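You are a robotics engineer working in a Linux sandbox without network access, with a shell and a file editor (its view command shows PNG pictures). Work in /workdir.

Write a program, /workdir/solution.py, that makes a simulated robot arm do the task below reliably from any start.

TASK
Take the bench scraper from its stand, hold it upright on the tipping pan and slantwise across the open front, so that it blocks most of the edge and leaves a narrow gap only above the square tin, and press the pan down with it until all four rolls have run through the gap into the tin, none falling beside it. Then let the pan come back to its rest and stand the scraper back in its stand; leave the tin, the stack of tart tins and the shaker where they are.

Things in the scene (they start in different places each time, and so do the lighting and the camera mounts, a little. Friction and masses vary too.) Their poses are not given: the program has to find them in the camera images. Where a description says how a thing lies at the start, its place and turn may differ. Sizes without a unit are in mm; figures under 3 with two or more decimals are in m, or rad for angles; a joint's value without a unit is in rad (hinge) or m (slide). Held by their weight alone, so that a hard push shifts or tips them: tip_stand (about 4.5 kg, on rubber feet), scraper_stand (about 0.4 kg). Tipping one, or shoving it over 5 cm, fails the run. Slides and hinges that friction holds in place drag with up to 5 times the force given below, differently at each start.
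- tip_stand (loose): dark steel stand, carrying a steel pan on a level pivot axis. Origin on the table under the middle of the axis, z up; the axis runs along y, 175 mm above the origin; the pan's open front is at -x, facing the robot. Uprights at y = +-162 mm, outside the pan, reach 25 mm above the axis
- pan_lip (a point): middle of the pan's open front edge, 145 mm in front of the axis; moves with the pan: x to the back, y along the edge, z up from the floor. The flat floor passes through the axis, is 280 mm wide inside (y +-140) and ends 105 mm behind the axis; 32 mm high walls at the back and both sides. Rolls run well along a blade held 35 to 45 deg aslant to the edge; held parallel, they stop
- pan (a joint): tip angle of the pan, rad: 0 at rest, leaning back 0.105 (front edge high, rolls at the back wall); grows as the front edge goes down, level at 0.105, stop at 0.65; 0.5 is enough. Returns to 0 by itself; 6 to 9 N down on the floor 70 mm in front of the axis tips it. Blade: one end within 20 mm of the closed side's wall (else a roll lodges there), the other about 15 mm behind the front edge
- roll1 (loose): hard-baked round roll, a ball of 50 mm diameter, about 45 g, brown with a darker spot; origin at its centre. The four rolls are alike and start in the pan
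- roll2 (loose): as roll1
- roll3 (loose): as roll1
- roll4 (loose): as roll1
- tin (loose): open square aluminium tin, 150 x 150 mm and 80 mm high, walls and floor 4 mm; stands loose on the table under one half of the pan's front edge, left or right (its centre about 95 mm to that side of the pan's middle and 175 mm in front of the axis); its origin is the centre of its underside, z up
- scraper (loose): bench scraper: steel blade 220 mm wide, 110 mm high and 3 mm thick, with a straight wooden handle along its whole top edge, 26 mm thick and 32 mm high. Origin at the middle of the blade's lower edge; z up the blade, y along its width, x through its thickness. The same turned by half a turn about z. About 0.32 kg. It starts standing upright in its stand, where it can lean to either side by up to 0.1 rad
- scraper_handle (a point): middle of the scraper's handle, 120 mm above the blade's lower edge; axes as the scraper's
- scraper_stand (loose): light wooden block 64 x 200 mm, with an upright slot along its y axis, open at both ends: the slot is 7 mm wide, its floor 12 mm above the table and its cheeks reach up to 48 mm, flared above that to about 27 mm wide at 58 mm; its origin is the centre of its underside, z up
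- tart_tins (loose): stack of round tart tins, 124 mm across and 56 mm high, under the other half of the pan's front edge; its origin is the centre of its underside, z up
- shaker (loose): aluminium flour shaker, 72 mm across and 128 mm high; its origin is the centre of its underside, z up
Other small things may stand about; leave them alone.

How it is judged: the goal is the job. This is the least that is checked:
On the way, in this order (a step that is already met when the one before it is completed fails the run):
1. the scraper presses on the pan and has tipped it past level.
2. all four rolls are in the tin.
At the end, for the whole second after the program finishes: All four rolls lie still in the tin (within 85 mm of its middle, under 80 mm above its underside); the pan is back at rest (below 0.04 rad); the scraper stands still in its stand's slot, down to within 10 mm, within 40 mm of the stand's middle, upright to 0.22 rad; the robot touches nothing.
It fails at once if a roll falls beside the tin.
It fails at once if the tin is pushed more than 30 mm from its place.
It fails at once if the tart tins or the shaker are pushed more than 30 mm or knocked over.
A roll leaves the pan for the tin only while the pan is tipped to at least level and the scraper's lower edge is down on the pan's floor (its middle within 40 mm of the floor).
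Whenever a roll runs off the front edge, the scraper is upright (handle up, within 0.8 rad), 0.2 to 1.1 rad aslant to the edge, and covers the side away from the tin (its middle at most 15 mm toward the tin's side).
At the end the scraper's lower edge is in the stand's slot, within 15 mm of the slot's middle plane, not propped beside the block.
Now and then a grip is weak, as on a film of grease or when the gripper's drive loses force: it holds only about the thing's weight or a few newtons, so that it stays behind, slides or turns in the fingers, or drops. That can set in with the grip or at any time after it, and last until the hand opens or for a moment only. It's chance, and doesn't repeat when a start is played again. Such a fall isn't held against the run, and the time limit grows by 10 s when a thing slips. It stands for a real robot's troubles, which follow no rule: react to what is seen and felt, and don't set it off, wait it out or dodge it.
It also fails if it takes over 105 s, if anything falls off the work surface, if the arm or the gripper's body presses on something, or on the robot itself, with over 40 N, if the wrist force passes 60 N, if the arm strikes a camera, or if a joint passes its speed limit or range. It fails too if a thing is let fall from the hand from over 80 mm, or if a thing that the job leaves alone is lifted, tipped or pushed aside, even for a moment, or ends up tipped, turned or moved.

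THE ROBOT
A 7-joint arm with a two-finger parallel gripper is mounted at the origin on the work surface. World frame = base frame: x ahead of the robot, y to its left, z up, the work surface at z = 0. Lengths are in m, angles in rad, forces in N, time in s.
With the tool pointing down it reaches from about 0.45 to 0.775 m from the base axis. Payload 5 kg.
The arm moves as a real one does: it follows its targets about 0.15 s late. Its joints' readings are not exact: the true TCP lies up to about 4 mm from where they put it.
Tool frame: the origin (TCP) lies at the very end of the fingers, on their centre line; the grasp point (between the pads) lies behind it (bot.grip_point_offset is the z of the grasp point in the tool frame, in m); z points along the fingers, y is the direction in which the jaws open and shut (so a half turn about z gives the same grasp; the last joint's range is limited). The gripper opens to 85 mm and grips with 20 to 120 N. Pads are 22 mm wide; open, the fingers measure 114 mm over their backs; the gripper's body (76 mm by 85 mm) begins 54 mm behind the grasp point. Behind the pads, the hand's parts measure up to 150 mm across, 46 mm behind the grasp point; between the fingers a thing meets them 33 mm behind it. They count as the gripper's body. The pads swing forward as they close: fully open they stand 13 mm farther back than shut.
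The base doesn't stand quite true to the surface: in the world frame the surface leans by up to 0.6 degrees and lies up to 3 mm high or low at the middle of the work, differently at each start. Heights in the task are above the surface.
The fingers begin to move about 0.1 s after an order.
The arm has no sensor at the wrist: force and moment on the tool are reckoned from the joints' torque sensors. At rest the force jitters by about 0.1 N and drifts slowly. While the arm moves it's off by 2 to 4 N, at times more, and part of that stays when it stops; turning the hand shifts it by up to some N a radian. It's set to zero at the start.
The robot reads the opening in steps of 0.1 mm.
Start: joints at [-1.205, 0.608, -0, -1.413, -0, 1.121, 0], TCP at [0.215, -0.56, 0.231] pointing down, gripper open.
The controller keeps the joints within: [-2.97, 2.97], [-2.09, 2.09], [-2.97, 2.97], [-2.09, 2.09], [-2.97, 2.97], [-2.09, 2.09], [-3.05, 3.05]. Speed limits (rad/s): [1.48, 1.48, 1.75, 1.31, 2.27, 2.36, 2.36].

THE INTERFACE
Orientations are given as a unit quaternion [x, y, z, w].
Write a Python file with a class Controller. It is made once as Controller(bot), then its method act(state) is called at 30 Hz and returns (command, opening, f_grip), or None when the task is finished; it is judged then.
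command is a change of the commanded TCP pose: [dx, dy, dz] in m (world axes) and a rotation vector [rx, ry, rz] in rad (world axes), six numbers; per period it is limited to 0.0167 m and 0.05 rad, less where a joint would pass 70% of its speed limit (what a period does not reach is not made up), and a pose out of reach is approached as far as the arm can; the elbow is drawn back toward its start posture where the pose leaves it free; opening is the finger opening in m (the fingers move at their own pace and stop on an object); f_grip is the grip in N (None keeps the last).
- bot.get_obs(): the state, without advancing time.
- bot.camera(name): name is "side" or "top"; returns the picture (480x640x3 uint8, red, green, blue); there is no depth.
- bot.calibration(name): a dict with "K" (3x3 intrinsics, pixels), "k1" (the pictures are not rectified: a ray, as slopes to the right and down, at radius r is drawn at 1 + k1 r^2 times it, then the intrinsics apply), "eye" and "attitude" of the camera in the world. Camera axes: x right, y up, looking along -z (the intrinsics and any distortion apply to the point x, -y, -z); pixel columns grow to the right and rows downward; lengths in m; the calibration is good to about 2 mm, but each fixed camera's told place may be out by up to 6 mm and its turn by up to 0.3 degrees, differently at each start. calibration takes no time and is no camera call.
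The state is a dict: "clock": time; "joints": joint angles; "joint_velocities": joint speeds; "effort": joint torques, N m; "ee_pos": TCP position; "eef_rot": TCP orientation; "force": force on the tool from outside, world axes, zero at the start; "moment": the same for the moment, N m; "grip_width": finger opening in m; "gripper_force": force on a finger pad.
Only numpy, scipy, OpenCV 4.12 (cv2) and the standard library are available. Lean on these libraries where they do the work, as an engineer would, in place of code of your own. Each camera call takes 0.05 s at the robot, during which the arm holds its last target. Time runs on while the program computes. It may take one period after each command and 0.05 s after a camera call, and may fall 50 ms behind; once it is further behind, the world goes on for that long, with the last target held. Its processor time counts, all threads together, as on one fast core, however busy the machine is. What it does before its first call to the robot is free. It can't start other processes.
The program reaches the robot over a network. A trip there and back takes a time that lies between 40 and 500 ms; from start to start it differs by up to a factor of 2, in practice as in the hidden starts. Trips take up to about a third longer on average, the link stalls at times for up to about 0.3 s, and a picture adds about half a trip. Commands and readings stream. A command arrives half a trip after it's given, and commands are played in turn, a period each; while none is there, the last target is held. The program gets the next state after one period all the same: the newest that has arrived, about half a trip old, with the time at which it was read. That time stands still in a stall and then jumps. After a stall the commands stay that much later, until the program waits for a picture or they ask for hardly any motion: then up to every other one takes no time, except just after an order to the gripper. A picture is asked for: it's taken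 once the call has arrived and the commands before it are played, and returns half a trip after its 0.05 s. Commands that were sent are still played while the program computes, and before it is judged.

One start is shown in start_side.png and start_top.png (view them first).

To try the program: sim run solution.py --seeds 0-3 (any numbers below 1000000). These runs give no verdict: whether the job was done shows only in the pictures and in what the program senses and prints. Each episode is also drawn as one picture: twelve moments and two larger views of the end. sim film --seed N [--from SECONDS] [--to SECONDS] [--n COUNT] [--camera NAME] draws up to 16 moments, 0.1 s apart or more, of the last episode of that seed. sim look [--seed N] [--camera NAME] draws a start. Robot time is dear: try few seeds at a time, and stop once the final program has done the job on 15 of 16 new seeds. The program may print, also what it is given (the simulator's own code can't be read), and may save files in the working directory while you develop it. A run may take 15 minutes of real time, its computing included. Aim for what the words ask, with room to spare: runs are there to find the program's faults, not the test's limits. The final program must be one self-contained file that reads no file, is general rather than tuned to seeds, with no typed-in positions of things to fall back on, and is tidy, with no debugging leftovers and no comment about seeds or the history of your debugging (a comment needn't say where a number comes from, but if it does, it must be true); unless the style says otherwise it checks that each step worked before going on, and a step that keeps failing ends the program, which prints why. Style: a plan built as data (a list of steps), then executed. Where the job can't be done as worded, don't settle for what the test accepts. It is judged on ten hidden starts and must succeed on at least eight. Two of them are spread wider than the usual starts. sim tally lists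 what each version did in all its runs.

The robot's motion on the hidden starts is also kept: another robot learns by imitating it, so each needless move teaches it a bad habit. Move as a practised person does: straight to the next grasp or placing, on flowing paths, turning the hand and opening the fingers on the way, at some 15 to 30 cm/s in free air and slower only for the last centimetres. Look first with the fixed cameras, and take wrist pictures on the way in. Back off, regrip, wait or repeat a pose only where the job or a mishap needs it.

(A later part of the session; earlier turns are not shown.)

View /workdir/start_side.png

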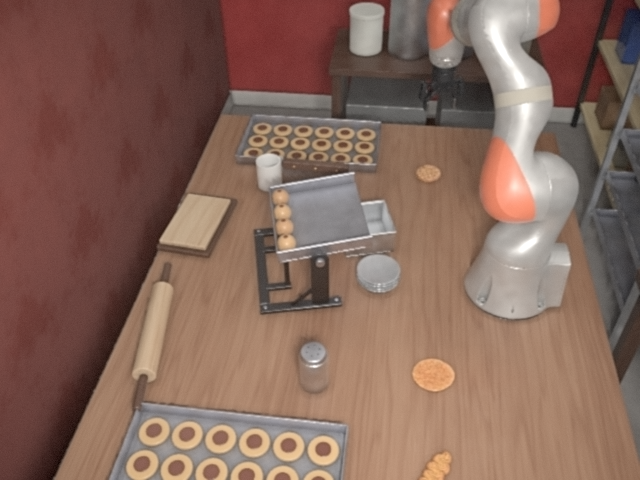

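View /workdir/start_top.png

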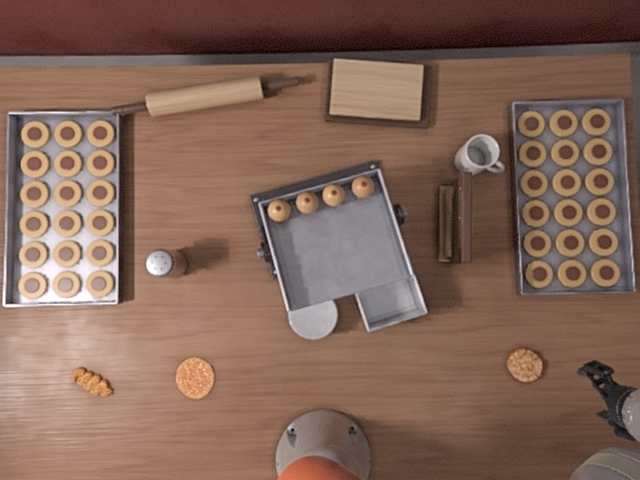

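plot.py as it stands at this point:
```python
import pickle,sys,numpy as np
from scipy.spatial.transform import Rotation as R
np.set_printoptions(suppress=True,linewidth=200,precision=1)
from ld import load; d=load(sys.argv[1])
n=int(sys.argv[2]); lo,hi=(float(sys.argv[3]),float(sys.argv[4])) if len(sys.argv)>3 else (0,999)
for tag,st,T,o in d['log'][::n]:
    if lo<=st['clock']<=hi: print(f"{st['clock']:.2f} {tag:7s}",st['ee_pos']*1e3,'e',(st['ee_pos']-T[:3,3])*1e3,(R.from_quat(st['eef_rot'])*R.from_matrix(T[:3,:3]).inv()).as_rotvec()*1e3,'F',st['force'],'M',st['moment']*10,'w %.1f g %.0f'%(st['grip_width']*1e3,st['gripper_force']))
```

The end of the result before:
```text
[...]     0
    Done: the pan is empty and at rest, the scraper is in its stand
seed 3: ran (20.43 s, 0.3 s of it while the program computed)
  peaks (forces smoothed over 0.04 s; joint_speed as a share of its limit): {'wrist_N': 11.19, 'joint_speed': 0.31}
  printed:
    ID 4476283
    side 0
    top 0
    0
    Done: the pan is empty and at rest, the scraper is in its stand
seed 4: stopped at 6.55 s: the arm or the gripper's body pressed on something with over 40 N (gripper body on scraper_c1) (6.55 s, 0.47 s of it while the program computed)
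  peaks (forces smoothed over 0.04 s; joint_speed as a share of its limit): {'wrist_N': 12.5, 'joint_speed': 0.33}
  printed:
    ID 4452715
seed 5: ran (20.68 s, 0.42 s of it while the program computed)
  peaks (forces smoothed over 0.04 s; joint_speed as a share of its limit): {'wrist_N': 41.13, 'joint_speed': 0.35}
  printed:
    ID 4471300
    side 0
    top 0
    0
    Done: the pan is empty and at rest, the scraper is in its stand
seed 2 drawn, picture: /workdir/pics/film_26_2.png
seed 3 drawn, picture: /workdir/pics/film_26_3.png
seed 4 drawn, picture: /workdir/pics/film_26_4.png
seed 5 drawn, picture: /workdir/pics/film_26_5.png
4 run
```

```bash
cd /workdir; c='cut -c1-36,85-'; python3 plot.py 4 1 6.0 7 | cut -c1-200; for s in 2 5; do echo $s; python3 plot.py $s 4 5.5 30| sed 's/ e .*F/ F/'; done; python3 plot.py 3 2 17 20 | sed 's/ e .*F/ F/'
```

```text
6.02 carry   [455.4 326.5 106.4] e [ 0.2  0.5 -0.2] [ 0.9 -0.7  0.2] F [ 3.8  2.7 10.8] M [ 8.2 -4.5  2.3] w 25.0 g 106
6.05 carry   [455.4 326.5 106.4] e [ 0.2  0.5 -1.2] [ 0.9 -0.6  0.2] F [ 4.3  3.2 10.3] M [10.3 -5.1  2.5] w 25.0 g 106
6.08 carry   [455.4 326.5 106.4] e [ 0.2  0.5 -3.1] [ 0.9 -0.7  0.2] F [ 4.   3.2 10.7] M [10.  -4.4  2.5] w 25.0 g 106
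6.12 carry   [455.4 326.5 106.4] e [ 0.2  0.5 -5.8] [ 0.9 -0.7  0.2] F [ 3.8  3.1 10.8] M [ 9.9 -4.5  2.4] w 25.0 g 106
6.15 carry   [455.4 326.5 106.4] e [ 0.2  0.5 -9.2] [ 0.9 -0.7  0.2] F [ 3.9  3.1 10.9] M [ 9.9 -4.6  2.4] w 25.0 g 106
6.18 carry   [455.4 326.5 106.4] e [  0.2   0.5 -13.5] [ 0.8 -0.7  0.2] F [ 3.9  3.  11.2] M [ 9.7 -4.4  2.5] w 25.0 g 106
6.22 carry   [455.4 326.5 106.4] e [  0.2   0.5 -18.1] [ 0.9 -0.7  0.2] F [ 4.   3.1 10.9] M [ 9.7 -4.7  2.5] w 25.0 g 106
6.25 carry   [455.4 326.5 106.5] e [  0.2   0.5 -22.7] [ 0.8 -0.7  0.2] F [5.2 3.2 6. ] M [ 9.2 -7.1  2.4] w 25.0 g 106
6.28 carry   [455.3 326.4 106.6] e [  0.1   0.4 -27.2] [ 0.6 -0.5  0.2] F [ 4.7  1.5 -3.3] M [ 4.7 -9.1  2.1] w 25.0 g 107
6.32 carry   [455.2 326.2 106.9] e [ -0.    0.2 -31.7] [ 0.4 -0.1  0.2] F [11.5 16.3 -8.8] M [22.9 13.8  1.9] w 24.9 g 125
6.35 carry   [455.  326.1 107.8] e [ -0.2   0.  -36.4] [-0.1  0.3  0.1] F [11.3 -9.5 -2.2] M [-13.7 -12.5  -0.2] w 24.9 g 131
6.38 carry   [455.1 325.8 109.4] e [ -0.1  -0.3 -41.2] [-0.7  0.5 -0.1] F [-0.  -9.2 -1.9] M [-9.1 -3.9 11. ] w 24.9 g 128
6.42 carry   [455.  325.8 111.5] e [ -0.2  -0.2 -46.2] [-0.6  0.6 -0. ] F [ 7.3 -8.3  2.6] M [ -9.5 -11.8   0.3] w 24.9 g 127
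6.45 carry   [455.1 325.9 114.4] e [ -0.1  -0.2 -51.2] [-0.5  0.5 -0. ] F [ 4.5 -1.4 -9.4] M [-3.4  9.7  2.3] w 24.9 g 144
2
5.62 grasp   [547.3 319.4 107.8] F [-0.4  1.1 -0.5] M [-0.7 -0.1 -0.2] w 58.4 g 0
5.75 grasp   [547.4 319.5 106.3] F [-0.1  0.3  0.7] M [-0.6 -0.1  0.1] w 38.8 g 0
5.88 carry   [547.6 319.8 106.4] F [-0.7  1.8  7.8] M [ 2.4  1.7 -0.1] w 25.0 g 107
6.02 carry   [547.6 319.8 106.4] F [-1.3  2.5 10.1] M [ 3.4  2.2 -0.2] w 25.0 g 107
6.15 carry   [547.5 319.7 106.7] F [ 0.3  2.  -3.6] M [ 1.1 -0.3  0.2] w 24.9 g 107
6.28 carry   [547.2 319.4 112.8] F [ 0.1 -0.  -6. ] M [1.9 0.1 0. ] w 24.9 g 107
6.42 carry   [547.3 319.5 127.9] F [ 0.1  2.4 -5.2] M [-0.2 -0.5 -0.4] w 24.9 g 107
6.55 carry   [547.4 319.4 149.6] F [-0.5  0.7 -5.7] M [ 0.8 -0.6 -0.4] w 24.9 g 108
6.68 carry   [547.6 319.5 181.4] F [ 0.3  0.3 -5.6] M [1.1 0.2 0.2] w 24.9 g 108
6.82 carry   [547.8 319.6 219.6] F [-0.8  1.8 -3. ] M [-0.9 -0.6 -0.8] w 24.9 g 108
6.95 carry   [548.1 318.9 259.1] F [-0.6  2.5 -2.4] M [-0.7 -0.  -0.3] w 24.9 g 108
7.08 carry   [550.2 311.4 297.5] F [-1.3  2.5 -3. ] M [ 2.2  0.1 -0.7] w 24.9 g 108
7.22 carry   [555.5 290.4 329. ] F [-0.   2.8 -2.2] M [1.7 0.2 0.4] w 24.9 g 108
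7.35 carry   [562.1 257.7 347.9] F [ 0.2  3.6 -1.8] M [-0.4 -0.2 -0.3] w 24.9 g 108
7.48 carry   [567.6 219.9 355.1] F [-1.3  1.5 -4.1] M [ 0.5 -1.5 -1.5] w 24.9 g 108
7.62 carry   [570.6 182.  356.5] F [-0.3 -0.3 -2.7] M [-0.9 -0.7 -0.6] w 24.9 g 108
7.75 carry   [571.3 146.6 356.8] F [ 1.   0.3 -4.2] M [-0.  -0.6  0.3] w 24.9 g 108
7.88 carry   [569.9 113.1 356.8] F [-0.5 -0.3 -3.9] M [ 0.1 -1.2 -0.4] w 24.9 g 108
8.02 carry   [566.6  81.  356.8] F [ 1.  -0.4 -3.4] M [-0.3 -0.1  0.6] w 24.9 g 108
8.15 carry   [561.6  49.5 356.9] F [ 0.7 -1.3 -3.6] M [ 0.1 -0.7  1. ] w 24.9 g 108
8.28 carry   [554.7  17.9 356.9] F [ 1.  -1.  -3.5] M [ 0.  -0.5  1. ] w 24.9 g 108
8.42 carry   [545.4 -14.5 356.9] F [ 2.7 -1.4 -4.9] M [ 0.6 -1.   1.9] w 24.9 g 108
8.55 carry   [533.1 -48.8 356.9] F [-0.2 -1.1 -4.4] M [ 0.1 -1.9  0.7] w 24.9 g 108
8.68 carry   [517.6 -83.8 356.8] F [ 0.5 -2.3 -3.4] M [-1.1 -0.7  1. ] w 24.9 g 108
8.82 carry   [ 503.4 -111.   351.3] F [-1.4 -3.3 -2.4] M [-2.5  0.3  0.7] w 24.9 g 108
8.95 lower   [ 496.5 -122.7  337.4] F [-1.1 -1.1 -5.6] M [-2.2 -0.8 -0.1] w 24.9 g 108
9.38 lower   [ 494.3 -125.9  325.8] F [-0.7 -2.2 -3.7] M [-0.3 -0.7  1.5] w 24.9 g 108
9.52 lower   [ 494.4 -125.9  325.6] F [-0.7 -2.7 -3.1] M [ 0.1 -0.6  1.9] w 24.9 g 108
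9.65 lower   [ 494.4 -126.   321.5] F [ 0.8 -1.3 -0.5] M [-0.7  1.3  1.1] w 24.9 g 108
9.78 lower   [ 494.4 -126.   309.1] F [-0.4 -0.2 -3.4] M [-0.7 -0.3  0.4] w 24.9 g 108
9.92 lower   [ 493.7 -126.9  296.9] F [-0.5 -2.1 -5.6] M [-0.1 -1.9  1.6] w 24.9 g 108
10.05 pour    [ 492.6 -128.6  288.6] F [ 0.4 -0.5 -3.4] M [-0.8 -0.3  0.3] w 24.9 g 108
10.18 pour    [ 491.2 -130.8  281.3] F [-0.7 -2.  -4.1] M [-0.5 -0.8  1.3] w 24.9 g 108
10.32 pour    [ 490.3 -132.2  276.9] F [ 1.5 -1.6  0.4] M [ 6.5 -2.   0.1] w 24.9 g 108
10.45 pour    [ 489.9 -131.3  275. ] F [ 0.5 -1.8  1.2] M [ 3.7 -1.   0.6] w 24.9 g 108
10.58 pour    [ 489.5 -129.7  273.4] F [ 0.6 -2.3  1.4] M [ 5.3 -1.   1.2] w 24.9 g 109
10.72 pour    [ 489.3 -128.   271.8] F [2.4 0.1 1.5] M [ 5.6 -0.9 -0.5] w 24.9 g 109
10.85 pour    [ 489.1 -126.4  270.4] F [-0.2 -2.7  1.2] M [ 6.6 -1.9  1.7] w 24.9 g 109
10.98 pour    [ 488.9 -125.5  269.5] F [ 1.2 -2.8  1.3] M [ 7.2 -1.6  1.8] w 24.9 g 109
11.12 pour    [ 488.8 -124.8  268.8] F [ 0.8 -1.3  2.4] M [ 7.2 -0.2  0.7] w 24.9 g 109
11.25 pour    [ 488.7 -124.1  268.1] F [-0.5 -0.9  2.5] M [7.1 0.  0.7] w 24.9 g 109
11.38 pour    [ 488.6 -123.5  267.5] F [-0.3 -1.8  2.2] M [7.5 0.1 1.5] w 24.9 g 109
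11.52 pour    [ 488.6 -122.8  266.8] F [ 0.  -1.7  1.2] M [ 7.  -0.1  1.6] w 24.9 g 108
11.65 pour    [ 488.5 -122.2  266.1] F [-0.3 -2.1  1. ] M [4.5 0.1 1.1] w 24.9 g 108
11.78 pour    [ 488.4 -121.5  265.4] F [ 1.3 -1.5  1.9] M [3.6 1.9 1.4] w 24.9 g 108
11.92 pour    [ 488.3 -120.9  264.7] F [ 0.2 -1.5  1.9] M [3.1 3.2 1.9] w 24.9 g 109
12.05 pour    [ 488.3 -120.2  264. ] F [ 2.1 -1.8  0.1] M [3.2 3.1 1.9] w 24.9 g 109
12.18 pour    [ 488.3 -119.6  263.3] F [ 0.8 -1.9 -0.3] M [5.6 1.4 0.6] w 24.9 g 109
12.32 pour    [ 488.3 -118.9  262.6] F [ 0.7 -2.1 -1.4] M [2.3 0.9 1.5] w 24.9 g 111
12.45 pour    [ 488.2 -118.3  261.9] F [ 0.3 -1.7  0.3] M [6.9 2.2 1.4] w 24.8 g 116
12.58 pour    [ 488.2 -117.7  261.1] F [-0.8 -2.5  0.7] M [4.  1.9 1.8] w 24.8 g 120
12.72 pour    [ 488.3 -117.1  260.5] F [-0.9 -3.2  4.3] M [1.5 2.9 1.9] w 24.6 g 125
12.85 pour    [ 488.3 -116.5  259.9] F [-2.6 -1.9  6.5] M [0.6 3.3 1.9] w 24.6 g 127
12.98 pour    [ 488.4 -115.9  259.2] F [-1.3 -1.1  5.6] M [1.6 2.7 1.2] w 24.6 g 131
13.12 pour    [ 488.4 -115.2  258.4] F [-1.3 -1.4  6.1] M [2.5 2.6 1.5] w 24.5 g 134
13.25 pour    [ 488.5 -114.3  257.3] F [-1.9  0.1  7.9] M [2.7 3.4 0.4] w 24.5 g 134
13.38 pour    [ 488.6 -113.1  255.9] F [-2.2 -0.2  8.5] M [4.3 3.5 1. ] w 24.5 g 134
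13.52 pour    [ 488.8 -112.   254.6] F [-3.   2.  10.2] M [ 5.2  4.1 -0.1] w 24.5 g 134
13.65 pour    [ 488.9 -110.8  253.2] F [0.1 4.5 9.9] M [ 5.3  5.2 -1.8] w 24.5 g 134
13.78 pour    [ 489.1 -109.8  251.8] F [-0.8  3.6  9.8] M [ 5.4  5.6 -1.1] w 24.5 g 134
13.92 pour    [ 489.3 -108.7  250.4] F [-1.1  3.5 10.6] M [ 5.8  6.4 -1. ] w 24.5 g 135
14.65 let rise [ 489.8 -107.1  248.1] F [-2.   5.1 12. ] M [ 4.8  8.5 -2.8] w 24.5 g 135
14.78 let rise [ 489.8 -107.1  248.1] F [-2.1  5.2 11.9] M [ 4.7  8.4 -2.8] w 24.5 g 135
14.92 let rise [ 489.8 -107.1  248. ] F [-2.   5.3 11.7] M [ 4.4  8.3 -3.1] w 24.5 g 135
15.05 let rise [ 489.5 -107.6  248.9] F [-3.   5.8 10.5] M [ 2.7  8.  -3.8] w 24.5 g 134
15.18 let rise [ 489.  -109.6  251.4] F [-4.2  1.6  9.8] M [ 2.   6.9 -0.2] w 24.5 g 134
15.32 let rise [ 488.5 -112.7  255.2] F [-2.4  1.4  6.5] M [-1.4  5.5 -0.7] w 24.5 g 134
15.45 let rise [ 488.2 -116.5  259.6] F [-2.5 -1.5  4.8] M [-1.1  4.2  0.4] w 24.5 g 134
15.58 let rise [ 488.3 -120.7  264.2] F [-1.4 -1.   1. ] M [0.4 1.5 0.5] w 24.5 g 133
15.72 let rise [ 488.7 -124.9  268.5] F [-1.3 -2.8 -1.3] M [ 2.5 -0.5  1.7] w 24.5 g 133
15.85 put back [ 489.2 -128.6  272.1] F [-0.6 -0.5  0.7] M [ 1.2  1.3 -0.1] w 24.5 g 133
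15.98 put back [ 489.7 -131.3  274.5] F [-0.1 -1.7  1.3] M [1.1 1.4 0.7] w 24.5 g 133
16.12 put back [ 489.9 -132.5  276.1] F [-0.5 -1.1 -3.6] M [-1.3 -0.7  1.1] w 24.5 g 132
16.25 put back [ 489.9 -132.6  282.7] F [ 0.9 -1.4 -6. ] M [-0.4 -0.8  1.2] w 24.5 g 132
16.38 put back [ 490.  -132.6  300.3] F [-1.6 -2.1 -6.3] M [-0.3 -2.   1.5] w 24.5 g 132
16.52 put back [ 492.4 -129.5  328.9] F [-2.6 -5.4 -3.7] M [-2.5 -0.1  1.8] w 24.5 g 132
16.65 put back [ 505.  -108.6  350.6] F [ 0.8 -3.2 -1.2] M [-1.4  0.2  1.3] w 24.5 g 132
16.78 put back [521.4 -75.9 355.8] F [ 0.1 -2.3 -3.3] M [-0.2 -1.   1.5] w 24.5 g 133
16.92 put back [535.9 -41.3 356.7] F [ 0.5 -1.3 -2.3] M [-0.5 -0.1  1. ] w 24.5 g 133
17.05 put back [547.3  -8.  356.8] F [ 1.  -0.7 -2.6] M [-0.5 -0.1  0.7] w 24.5 g 133
17.18 put back [556.2  24.3 356.8] F [ 0.2 -0.1 -4. ] M [-0.2 -1.  -0. ] w 24.5 g 133
17.32 put back [562.8  56.4 356.8] F [ 0.7  0.7 -2.3] M [-1.3  0.2 -0.2] w 24.5 g 133
17.45 put back [567.5  88.8 356.8] F [ 1.4  1.8 -4. ] M [-0.8 -0.5 -0.4] w 24.5 g 133
17.58 put back [570.4 122.3 356.8] F [ 0.7 -1.7 -3.7] M [ 0.4 -0.7  0.8] w 24.5 g 133
17.72 put back [571.3 157.6 356.8] F [-0.4  0.1 -4.1] M [-0.1 -1.2 -0.7] w 24.5 g 133
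17.85 put back [569.8 195.5 356.8] F [ 0.5  0.1 -2.7] M [-0.6 -0.5 -0. ] w 24.5 g 133
17.98 put back [565.7 234.7 354.1] F [ 0.3  2.6 -2.3] M [-0.5 -0.4 -0.2] w 24.5 g 133
18.12 put back [559.4 271.6 342.6] F [-0.2  3.7 -2.7] M [ 0.9 -0.5 -0.2] w 24.5 g 133
18.25 put back [553.  300.1 317.7] F [-1.4  3.1 -1.4] M [ 1.2 -0.2 -0.7] w 24.5 g 133
18.38 put back [549.1 315.  282.6] F [ 0.2  2.4 -1.8] M [0.5 0.4 0.4] w 24.5 g 133
18.52 put back [548.1 318.9 243.6] F [-1.1  1.7 -4.7] M [ 1.  -0.6 -0.8] w 24.5 g 133
18.65 put back [547.7 319.5 206.3] F [ 1.3 -0.6 -4.3] M [0.2 0.3 1.1] w 24.5 g 133
18.78 put back [547.5 319.5 178.1] F [ 0.3  1.8 -3. ] M [-2.1 -0.1  0.1] w 24.5 g 133
18.92 put back [547.4 319.4 161.6] F [-1.3  2.1 -4.1] M [-0.8 -0.8 -1.1] w 24.5 g 133
19.05 put back [547.3 319.4 152.7] F [-0.8  0.2 -4.3] M [ 0.6 -0.4 -0.7] w 24.5 g 133
19.18 put back [547.4 319.4 145.7] F [-0.   1.3 -4.7] M [-0.8 -0.3 -0.3] w 24.5 g 133
19.32 put back [547.4 319.4 139. ] F [ 0.7  1.2 -2.7] M [-1.7 -0.1  0.2] w 24.5 g 133
19.45 put back [547.4 319.4 132.3] F [ 0.8  1.7 -4.1] M [-1.2 -0.1  0. ] w 24.5 g 133
19.58 put back [547.4 319.4 125.7] F [-2.6  0.6 -2.6] M [-2.2 -1.6 -2.3] w 24.5 g 133
19.72 put back [547.4 319.4 119. ] F [-0.1 -0.6 -3.1] M [-1.6 -0.5 -0.7] w 24.5 g 133
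19.85 put back [547.4 319.4 112.4] F [-1.2  0.3 -4.1] M [-1.4 -0.9 -1.5] w 24.5 g 133
19.98 release [547.8 319.6 109.2] F [-9.3 -3.8 43. ] M [-14.8   5.7   0. ] w 24.6 g 139
20.12 release [548.1 319.8 109.1] F [-13.7  -6.4  55.3] M [-18.7  12.4  -1.2] w 24.6 g 140
20.25 release [547.6 319.5 107.3] F [-0.2  1.6 -2. ] M [0.7 0.1 0. ] w 37.9 g 0
20.38 release [547.5 319.5 107. ] F [-0.5  1.4 -1.4] M [ 0.5 -0.3 -0.3] w 57.7 g 0
20.52 release [547.4 319.5 107.2] F [-0.7  1.  -1.9] M [ 0.8 -0.4 -0.7] w 62.0 g 0
20.65 release [547.3 319.4 111.3] F [ 0.1  2.2 -1.9] M [-0.1 -0.1  0.3] w 62.0 g 0
20.78 release [547.4 319.4 125.6] F [ 0.   1.1 -3.5] M [ 1.1 -0.   0.1] w 62.0 g 0
20.92 release [547.6 319.5 151.1] F [ 0.3  2.8 -0. ] M [-1.   0.2  0.2] w 62.0 g 0
5
5.56 carry   [ 590.6 -233.4  356.9] F [ 0.1 -4.5 -2.6] M [-13.5   0.7   8.2] w 24.9 g 108
5.69 carry   [ 595.6 -194.1  356.9] F [ 1.6 -3.9 -1.9] M [-10.6  -3.3   5.6] w 24.9 g 108
5.83 carry   [ 598.  -154.6  356.9] F [-0.1 -4.  -2. ] M [-11.2   2.2   8.2] w 24.9 g 108
5.96 carry   [ 597.9 -115.   356.9] F [ 0.9 -4.  -2. ] M [-11.3  -1.2   7.6] w 24.9 g 108
6.09 carry   [595.1 -75.5 356.9] F [ 0.1 -4.8 -2.4] M [-14.1   1.   10.4] w 24.9 g 108
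6.22 carry   [589.7 -36.3 356.9] F [-0.3 -4.6 -1.7] M [-13.    3.1  10. ] w 24.9 g 108
6.36 carry   [581.6   2.5 356.9] F [ 1.8 -5.  -1.8] M [-14.4  -3.7  10.4] w 24.9 g 108
6.49 carry   [571.4  38.8 356.1] F [ 1.1 -2.3 -0.7] M [-9.7 -3.4  8.1] w 24.9 g 108
6.62 carry   [563.4  62.5 346.2] F [-0.  -3.3 -2.2] M [-14.6  -2.2  12.1] w 24.9 g 108
7.03 lower   [559.5  72.1 326. ] F [-0.6 -4.1 -3.8] M [-11.9  -0.8   9.1] w 24.9 g 108
7.16 lower   [559.5  72.1 325.8] F [-0.5 -4.7 -3.6] M [-13.6  -1.2  10.4] w 24.9 g 108
7.29 lower   [559.5  72.1 324.9] F [-1.  -5.3 -3.2] M [-15.3  -0.3  11.5] w 24.9 g 108
7.42 lower   [559.6  72.1 317.8] F [-0.1 -4.7 -0.3] M [-13.4   2.   10.1] w 24.9 g 108
7.56 lower   [559.6  72.5 303.9] F [ 0.7 -5.3 -3.7] M [-14.5  -2.9  10.7] w 24.9 g 108
7.69 lower   [559.6  73.9 293.6] F [-0.9 -6.5 -2.2] M [-18.2   3.7  13.8] w 24.9 g 108
7.83 pour    [559.7  76.3 285.8] F [-0.  -4.8 -4.4] M [-14.2  -3.9  10.3] w 24.9 g 108
7.96 pour    [559.9  78.8 279.3] F [-0.4 -6.5 15.2] M [-16.7  -0.6   8.3] w 24.9 g 110
8.09 pour    [560.3  79.5 277.2] F [-2.  -8.2 35.7] M [-13.1  -0.3   6.3] w 24.9 g 112
8.22 pour    [559.4  78.6 275.8] F [ -3.5 -11.6  37.9] M [-20.4  -2.1  10.6] w 24.9 g 112
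8.36 pour    [558.2  77.4 274.3] F [ -2.7 -12.   39.4] M [-20.1  -5.4   9.7] w 24.9 g 113
8.49 pour    [557.1  76.1 272.7] F [ -3.1 -11.   38.6] M [-15.1  -8.    6.4] w 24.9 g 113
8.62 pour    [556.2  75.2 271.5] F [ -4.6 -12.5  39.5] M [-18.6  -3.    9.2] w 24.9 g 113
8.76 pour    [555.7  74.5 270.8] F [ -5.5 -13.4  40.4] M [-19.9  -1.4   9.4] w 24.9 g 113
8.89 pour    [555.2  74.1 270.1] F [ -4.9 -13.6  39.6] M [-20.5  -3.3  11.6] w 24.9 g 113
9.03 pour    [554.7  73.6 269.4] F [ -5.9 -12.9  39.1] M [-18.1  -1.7  10. ] w 24.9 g 113
9.16 pour    [554.3  73.  268.7] F [ -4.6 -11.2  39.6] M [-11.9  -4.3   7. ] w 24.9 g 113
9.29 pour    [553.8  72.6 268. ] F [ -4.8 -12.3  40. ] M [-13.8  -2.9   9.2] w 24.9 g 113
9.43 pour    [553.3  72.2 267.3] F [ -5.5 -12.4  38. ] M [-14.   -3.3  10.2] w 24.9 g 113
9.56 pour    [552.9  71.6 266.6] F [ -6.  -13.5  36.5] M [-14.3  -1.6  11.1] w 24.9 g 112
9.69 pour    [551.9  71.2 265.2] F [-3.3 -9.  20.2] M [-14.8  -0.6   9.4] w 24.9 g 110
9.82 pour    [551.6  70.7 264.5] F [-3.6 -7.4 19.9] M [-10.6  -0.5   7.5] w 24.9 g 110
9.96 pour    [550.9  70.2 263.3] F [-1.7 -7.6  9. ] M [-19.9  -0.2   9.8] w 24.8 g 118
10.09 pour    [550.4  69.7 262.6] F [-1.1 -7.5  7.5] M [-21.   -1.7   9.7] w 24.8 g 120
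10.22 pour    [550.1  69.2 261.9] F [-0.9 -6.2  6.2] M [-17.7  -0.7   8.8] w 24.6 g 124
10.36 pour    [549.7  68.7 261.2] F [-0.7 -7.2  7.2] M [-21.   -0.5   9.9] w 24.6 g 125
10.49 pour    [549.4  68.3 260.4] F [-1.1 -3.9  6.1] M [-11.5   0.    5.7] w 24.6 g 129
10.62 pour    [549.   67.8 259.7] F [-1.4 -5.7  6.1] M [-17.3   2.4   9.2] w 24.6 g 130
10.76 pour    [548.7  67.3 259. ] F [-1.1 -6.4  7.4] M [-18.4   3.9  10.4] w 24.6 g 131
10.89 pour    [548.3  66.7 258. ] F [-1.5 -6.5  7.4] M [-19.2   5.1  11.6] w 24.6 g 131
11.03 pour    [547.7  65.8 256.8] F [-1.5 -6.3  6.4] M [-19.4   3.8  10.6] w 24.6 g 131
11.16 pour    [547.2  64.8 255.4] F [-0.9 -6.7  5.6] M [-20.7   1.   10.5] w 24.6 g 131
11.29 pour    [546.7  63.8 254. ] F [-1.2 -6.   5.3] M [-18.8   0.7   8.9] w 24.6 g 131
11.43 pour    [546.2  62.9 252.6] F [-1.8 -5.   5.4] M [-15.5   2.7   7.5] w 24.6 g 131
11.56 pour    [545.7  61.9 251.2] F [-1.5 -5.9  5.3] M [-18.1   2.5   8.6] w 24.6 g 131
11.69 pour    [545.3  60.9 249.7] F [-2.5 -5.7  6.1] M [-17.    6.8   8.7] w 24.6 g 131
12.37 let rise [544.8  59.8 247.9] F [-2.9 -5.4  3.5] M [-18.1   7.9  10.7] w 25.4 g 56
12.50 let rise [544.8  59.8 247.9] F [-2.7 -5.5  3.2] M [-18.7   7.2  10.5] w 25.4 g 56
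12.63 let rise [544.8  59.8 248. ] F [-3.8 -6.1  3.4] M [-18.9  11.9  12.7] w 25.4 g 56
12.77 let rise [545.1  60.9 249.5] F [-4.  -4.8  2.9] M [-14.5  11.7  10.3] w 25.4 g 56
12.90 let rise [546.   63.1 252.6] F [-2.4 -5.8  2.7] M [-18.    3.7  10. ] w 25.4 g 56
13.03 let rise [547.6  66.  256.7] F [-3.4 -6.8  3.1] M [-20.8   7.2  13. ] w 25.4 g 56
13.17 let rise [549.8  69.3 261.3] F [-3.1 -5.6  4.3] M [-16.8   8.5  12.4] w 25.4 g 56
13.30 let rise [552.5  72.7 266. ] F [-1.4 -4.4  4.4] M [-13.3   3.9  10.2] w 25.4 g 56
13.43 let rise [555.3  75.7 270.1] F [-2.6 -5.4  3.7] M [-17.2   6.9  13.5] w 25.4 g 56
13.57 put back [557.8  78.2 273.3] F [-0.8 -4.1  5.1] M [-12.7   2.8  10.5] w 25.4 g 56
13.70 put back [559.4  79.7 275.2] F [-0.7 -3.9  4.4] M [-12.4   2.4  10.8] w 25.4 g 56
13.83 put back [559.9  80.1 277.6] F [ 2.  -3.8 -0.7] M [-12.3  -6.9   9.6] w 25.4 g 55
13.97 put back [559.8  80.1 287.9] F [-0.3 -5.1 -2.8] M [-14.5   3.3  11. ] w 25.4 g 55
14.10 put back [560.   79.8 310.1] F [-1.2 -1.6 -4.1] M [-6.   2.5  5.4] w 25.4 g 55
14.23 put back [564.2  70.4 339.7] F [-0.7 -1.5 -0.2] M [-11.5  -1.   10.2] w 25.4 g 55
14.37 put back [574.2  40.8 353.7] F [ 0.4 -2.8 -0.9] M [-9.6 -0.5  7.6] w 25.4 g 55
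14.50 put back [584.2   3.7 356.3] F [ 0.1 -5.2 -1.6] M [-15.3   1.8  11.5] w 25.4 g 55
14.63 put back [592.1 -35.2 356.8] F [-0.5 -6.  -2.4] M [-17.7   2.6  13.1] w 25.4 g 55
14.77 put back [597.3 -74.8 356.9] F [-1.2 -4.7  0.1] M [-12.2   9.5  10.5] w 25.4 g 55
14.90 put back [ 599.9 -114.7  356.9] F [-0.1 -5.3 -2.8] M [-15.6   0.8  10.7] w 25.4 g 55
15.03 put back [ 599.8 -154.6  356.9] F [-0.3 -3.  -1.8] M [-8.2  3.1  6.3] w 25.4 g 55
15.17 put back [ 597.1 -194.5  356.9] F [-0.6 -4.1 -1.2] M [-10.5   5.3   8.2] w 25.4 g 55
15.30 put back [ 591.8 -234.2  356.9] F [ 0.3 -3.6 -3.5] M [-11.3  -1.9   5.8] w 25.4 g 55
15.43 put back [ 584.  -273.4  356.9] F [ 0.9 -3.  -3. ] M [-9.4 -2.2  4.2] w 25.4 g 55
15.57 put back [ 573.7 -312.   356.9] F [ 0.7 -3.1 -5.4] M [-13.2  -5.6   3.7] w 25.4 g 55
15.70 put back [ 561.  -349.9  356. ] F [-1.8 -4.6 -2.5] M [-14.2   5.7   9.2] w 25.4 g 55
15.83 put back [ 546.5 -386.   348.8] F [-1.1 -2.8 -0.7] M [-6.4  4.1  4.4] w 25.4 g 55
15.97 put back [ 532.2 -416.5  329.4] F [-0.2 -5.8  0.7] M [-10.5   1.1   4. ] w 25.4 g 55
16.10 put back [ 522.6 -435.4  297.6] F [-2.  -4.6 -1.7] M [-9.8  4.3  5.3] w 25.4 g 55
16.23 put back [ 519.  -442.   259.4] F [-0.9 -3.8 -4.5] M [-13.6  -0.6   4.6] w 25.4 g 55
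16.37 put back [ 518.3 -443.2  220.5] F [-0.5 -3.1 -4.8] M [-11.2   0.2   4.3] w 25.4 g 55
16.50 put back [ 518.  -443.3  188. ] F [ 0.1 -4.1 -4.2] M [-12.6  -0.    4.6] w 25.4 g 55
16.63 put back [ 517.8 -443.1  166.7] F [-1.9 -2.6 -2.7] M [-5.5  7.2  6.1] w 25.4 g 55
16.77 put back [ 517.8 -443.1  155.8] F [-1.7 -6.7 -0.4] M [-15.8   8.6  10.8] w 25.4 g 55
16.90 put back [ 517.8 -443.2  148.4] F [-1.1 -2.4 -1.4] M [-5.3  5.   4.6] w 25.4 g 55
17.03 put back [ 517.8 -443.2  141.6] F [-1.5 -4.3 -3.9] M [-15.    3.2   7.7] w 25.4 g 55
17.17 put back [ 517.8 -443.2  134.9] F [-0.  -1.7 -1.7] M [-3.6  1.6  2.1] w 25.4 g 55
17.30 put back [ 517.8 -443.2  128.2] F [-1.6 -2.5 -2.1] M [-6.5  5.8  5.6] w 25.4 g 55
17.43 put back [ 517.8 -443.2  121.6] F [-1.3 -3.4 -2.1] M [-9.6  5.   6.2] w 25.4 g 55
17.57 put back [ 517.8 -443.2  114.9] F [-0.1 -3.8 -2.9] M [-11.8   0.4   4.8] w 25.4 g 55
17.70 release [ 517.8 -443.1  109.1] F [-1.1 -3.2 -3.6] M [-9.5  3.4  5.5] w 25.4 g 55
17.83 release [ 517.8 -443.1  107.2] F [-1.3 -3.2 -3.7] M [-12.4   1.9   5.9] w 25.4 g 55
17.97 release [ 517.9 -443.2  107. ] F [-0.6 -3.2 -1.3] M [-12.1   0.1   4.6] w 31.3 g 0
18.10 release [ 517.9 -443.2  107. ] F [-0.4 -3.5 -1.4] M [-13.5  -0.7   4.9] w 51.1 g 0
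18.23 release [ 517.8 -443.2  107.1] F [-0.4 -3.6 -1.6] M [-13.1  -0.6   4.8] w 62.0 g 0
18.37 release [ 517.8 -443.1  110.3] F [-1.1 -2.3 -2. ] M [-8.4  2.1  4.5] w 62.0 g 0
18.50 release [ 517.8 -443.1  123.1] F [-1.3 -4.3 -1. ] M [-12.5   4.6   7.4] w 62.0 g 0
18.63 release [ 517.9 -443.2  147.4] F [-1.5 -4.3 -1.4] M [-14.6   3.1   7.5] w 62.0 g 0
18.77 release [ 518.1 -443.4  175.7] F [ 0.3 -4.7  0.8] M [-15.1  -1.8   5. ] w 62.0 g 0
17.05 put back [ 500.4 -291.5  116.5] F [-1.5  0.1 -5.1] M [ 0.1  1.8 -0.1] w 24.6 g 129
17.12 release [ 500.4 -291.5  113.2] F [-0.5 -0.8 -3.3] M [-0.4  0.3 -0.3] w 24.6 g 129
17.18 release [ 500.3 -291.5  110.3] F [-1.2  0.3 -5.3] M [ 0.2  1.3 -0. ] w 24.6 g 129
17.25 release [ 500.3 -291.5  108.4] F [-0.7  0.4 -5.2] M [ 0.3  0.9 -0.1] w 24.6 g 129
17.32 release [ 500.3 -291.5  107.5] F [-1.4  0.  -4.4] M [ 0.   1.2 -0.2] w 24.6 g 129
17.38 release [ 500.3 -291.5  107.1] F [-2.4  0.5 -3.8] M [0.3 1.6 0.1] w 24.6 g 129
17.45 release [ 500.3 -291.5  107. ] F [-2.2  0.4 -3.1] M [0.3 1.6 0.1] w 26.0 g 8
17.52 release [ 500.4 -291.5  107. ] F [-2.   0.5 -1. ] M [0.2 1.7 0. ] w 35.5 g 0
17.58 release [ 500.4 -291.5  107. ] F [-2.   0.4 -1. ] M [0.5 1.5 0.3] w 45.3 g 0
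17.65 release [ 500.4 -291.5  107. ] F [-1.9  0.4 -1. ] M [ 0.4  1.7 -0.1] w 55.2 g 0
17.72 release [ 500.4 -291.5  107. ] F [-2.1  0.5 -1. ] M [0.5 1.7 0.1] w 61.8 g 0
17.78 release [ 500.4 -291.5  107. ] F [-1.9  0.5 -1.2] M [0.5 1.6 0.2] w 62.0 g 0
17.85 release [ 500.4 -291.5  107.3] F [-1.8  1.4 -1.7] M [0.8 1.7 0.4] w 62.0 g 0
17.92 release [ 500.4 -291.5  108.8] F [-1.5  0.2 -1.9] M [0.2 1.2 0.1] w 62.0 g 0
17.98 release [ 500.3 -291.5  112.5] F [-2.1 -0.9 -3.1] M [-0.4  2.  -0.4] w 62.0 g 0
18.05 release [ 500.3 -291.5  118.9] F [-2.4 -2.8 -4.7] M [-1.6  3.  -1.2] w 62.0 g 0
18.12 release [ 500.4 -291.5  128.2] F [-0.8 -1.6 -2.1] M [-1.   0.7 -0.8] w 62.0 g 0
18.18 release [ 500.4 -291.5  140.4] F [-1.4 -1.9 -3.5] M [-1.2  1.8 -0.8] w 62.0 g 0
18.25 release [ 500.6 -291.6  154.8] F [-2.4 -1.1 -2.5] M [-0.6  2.6 -0.7] w 62.0 g 0
```

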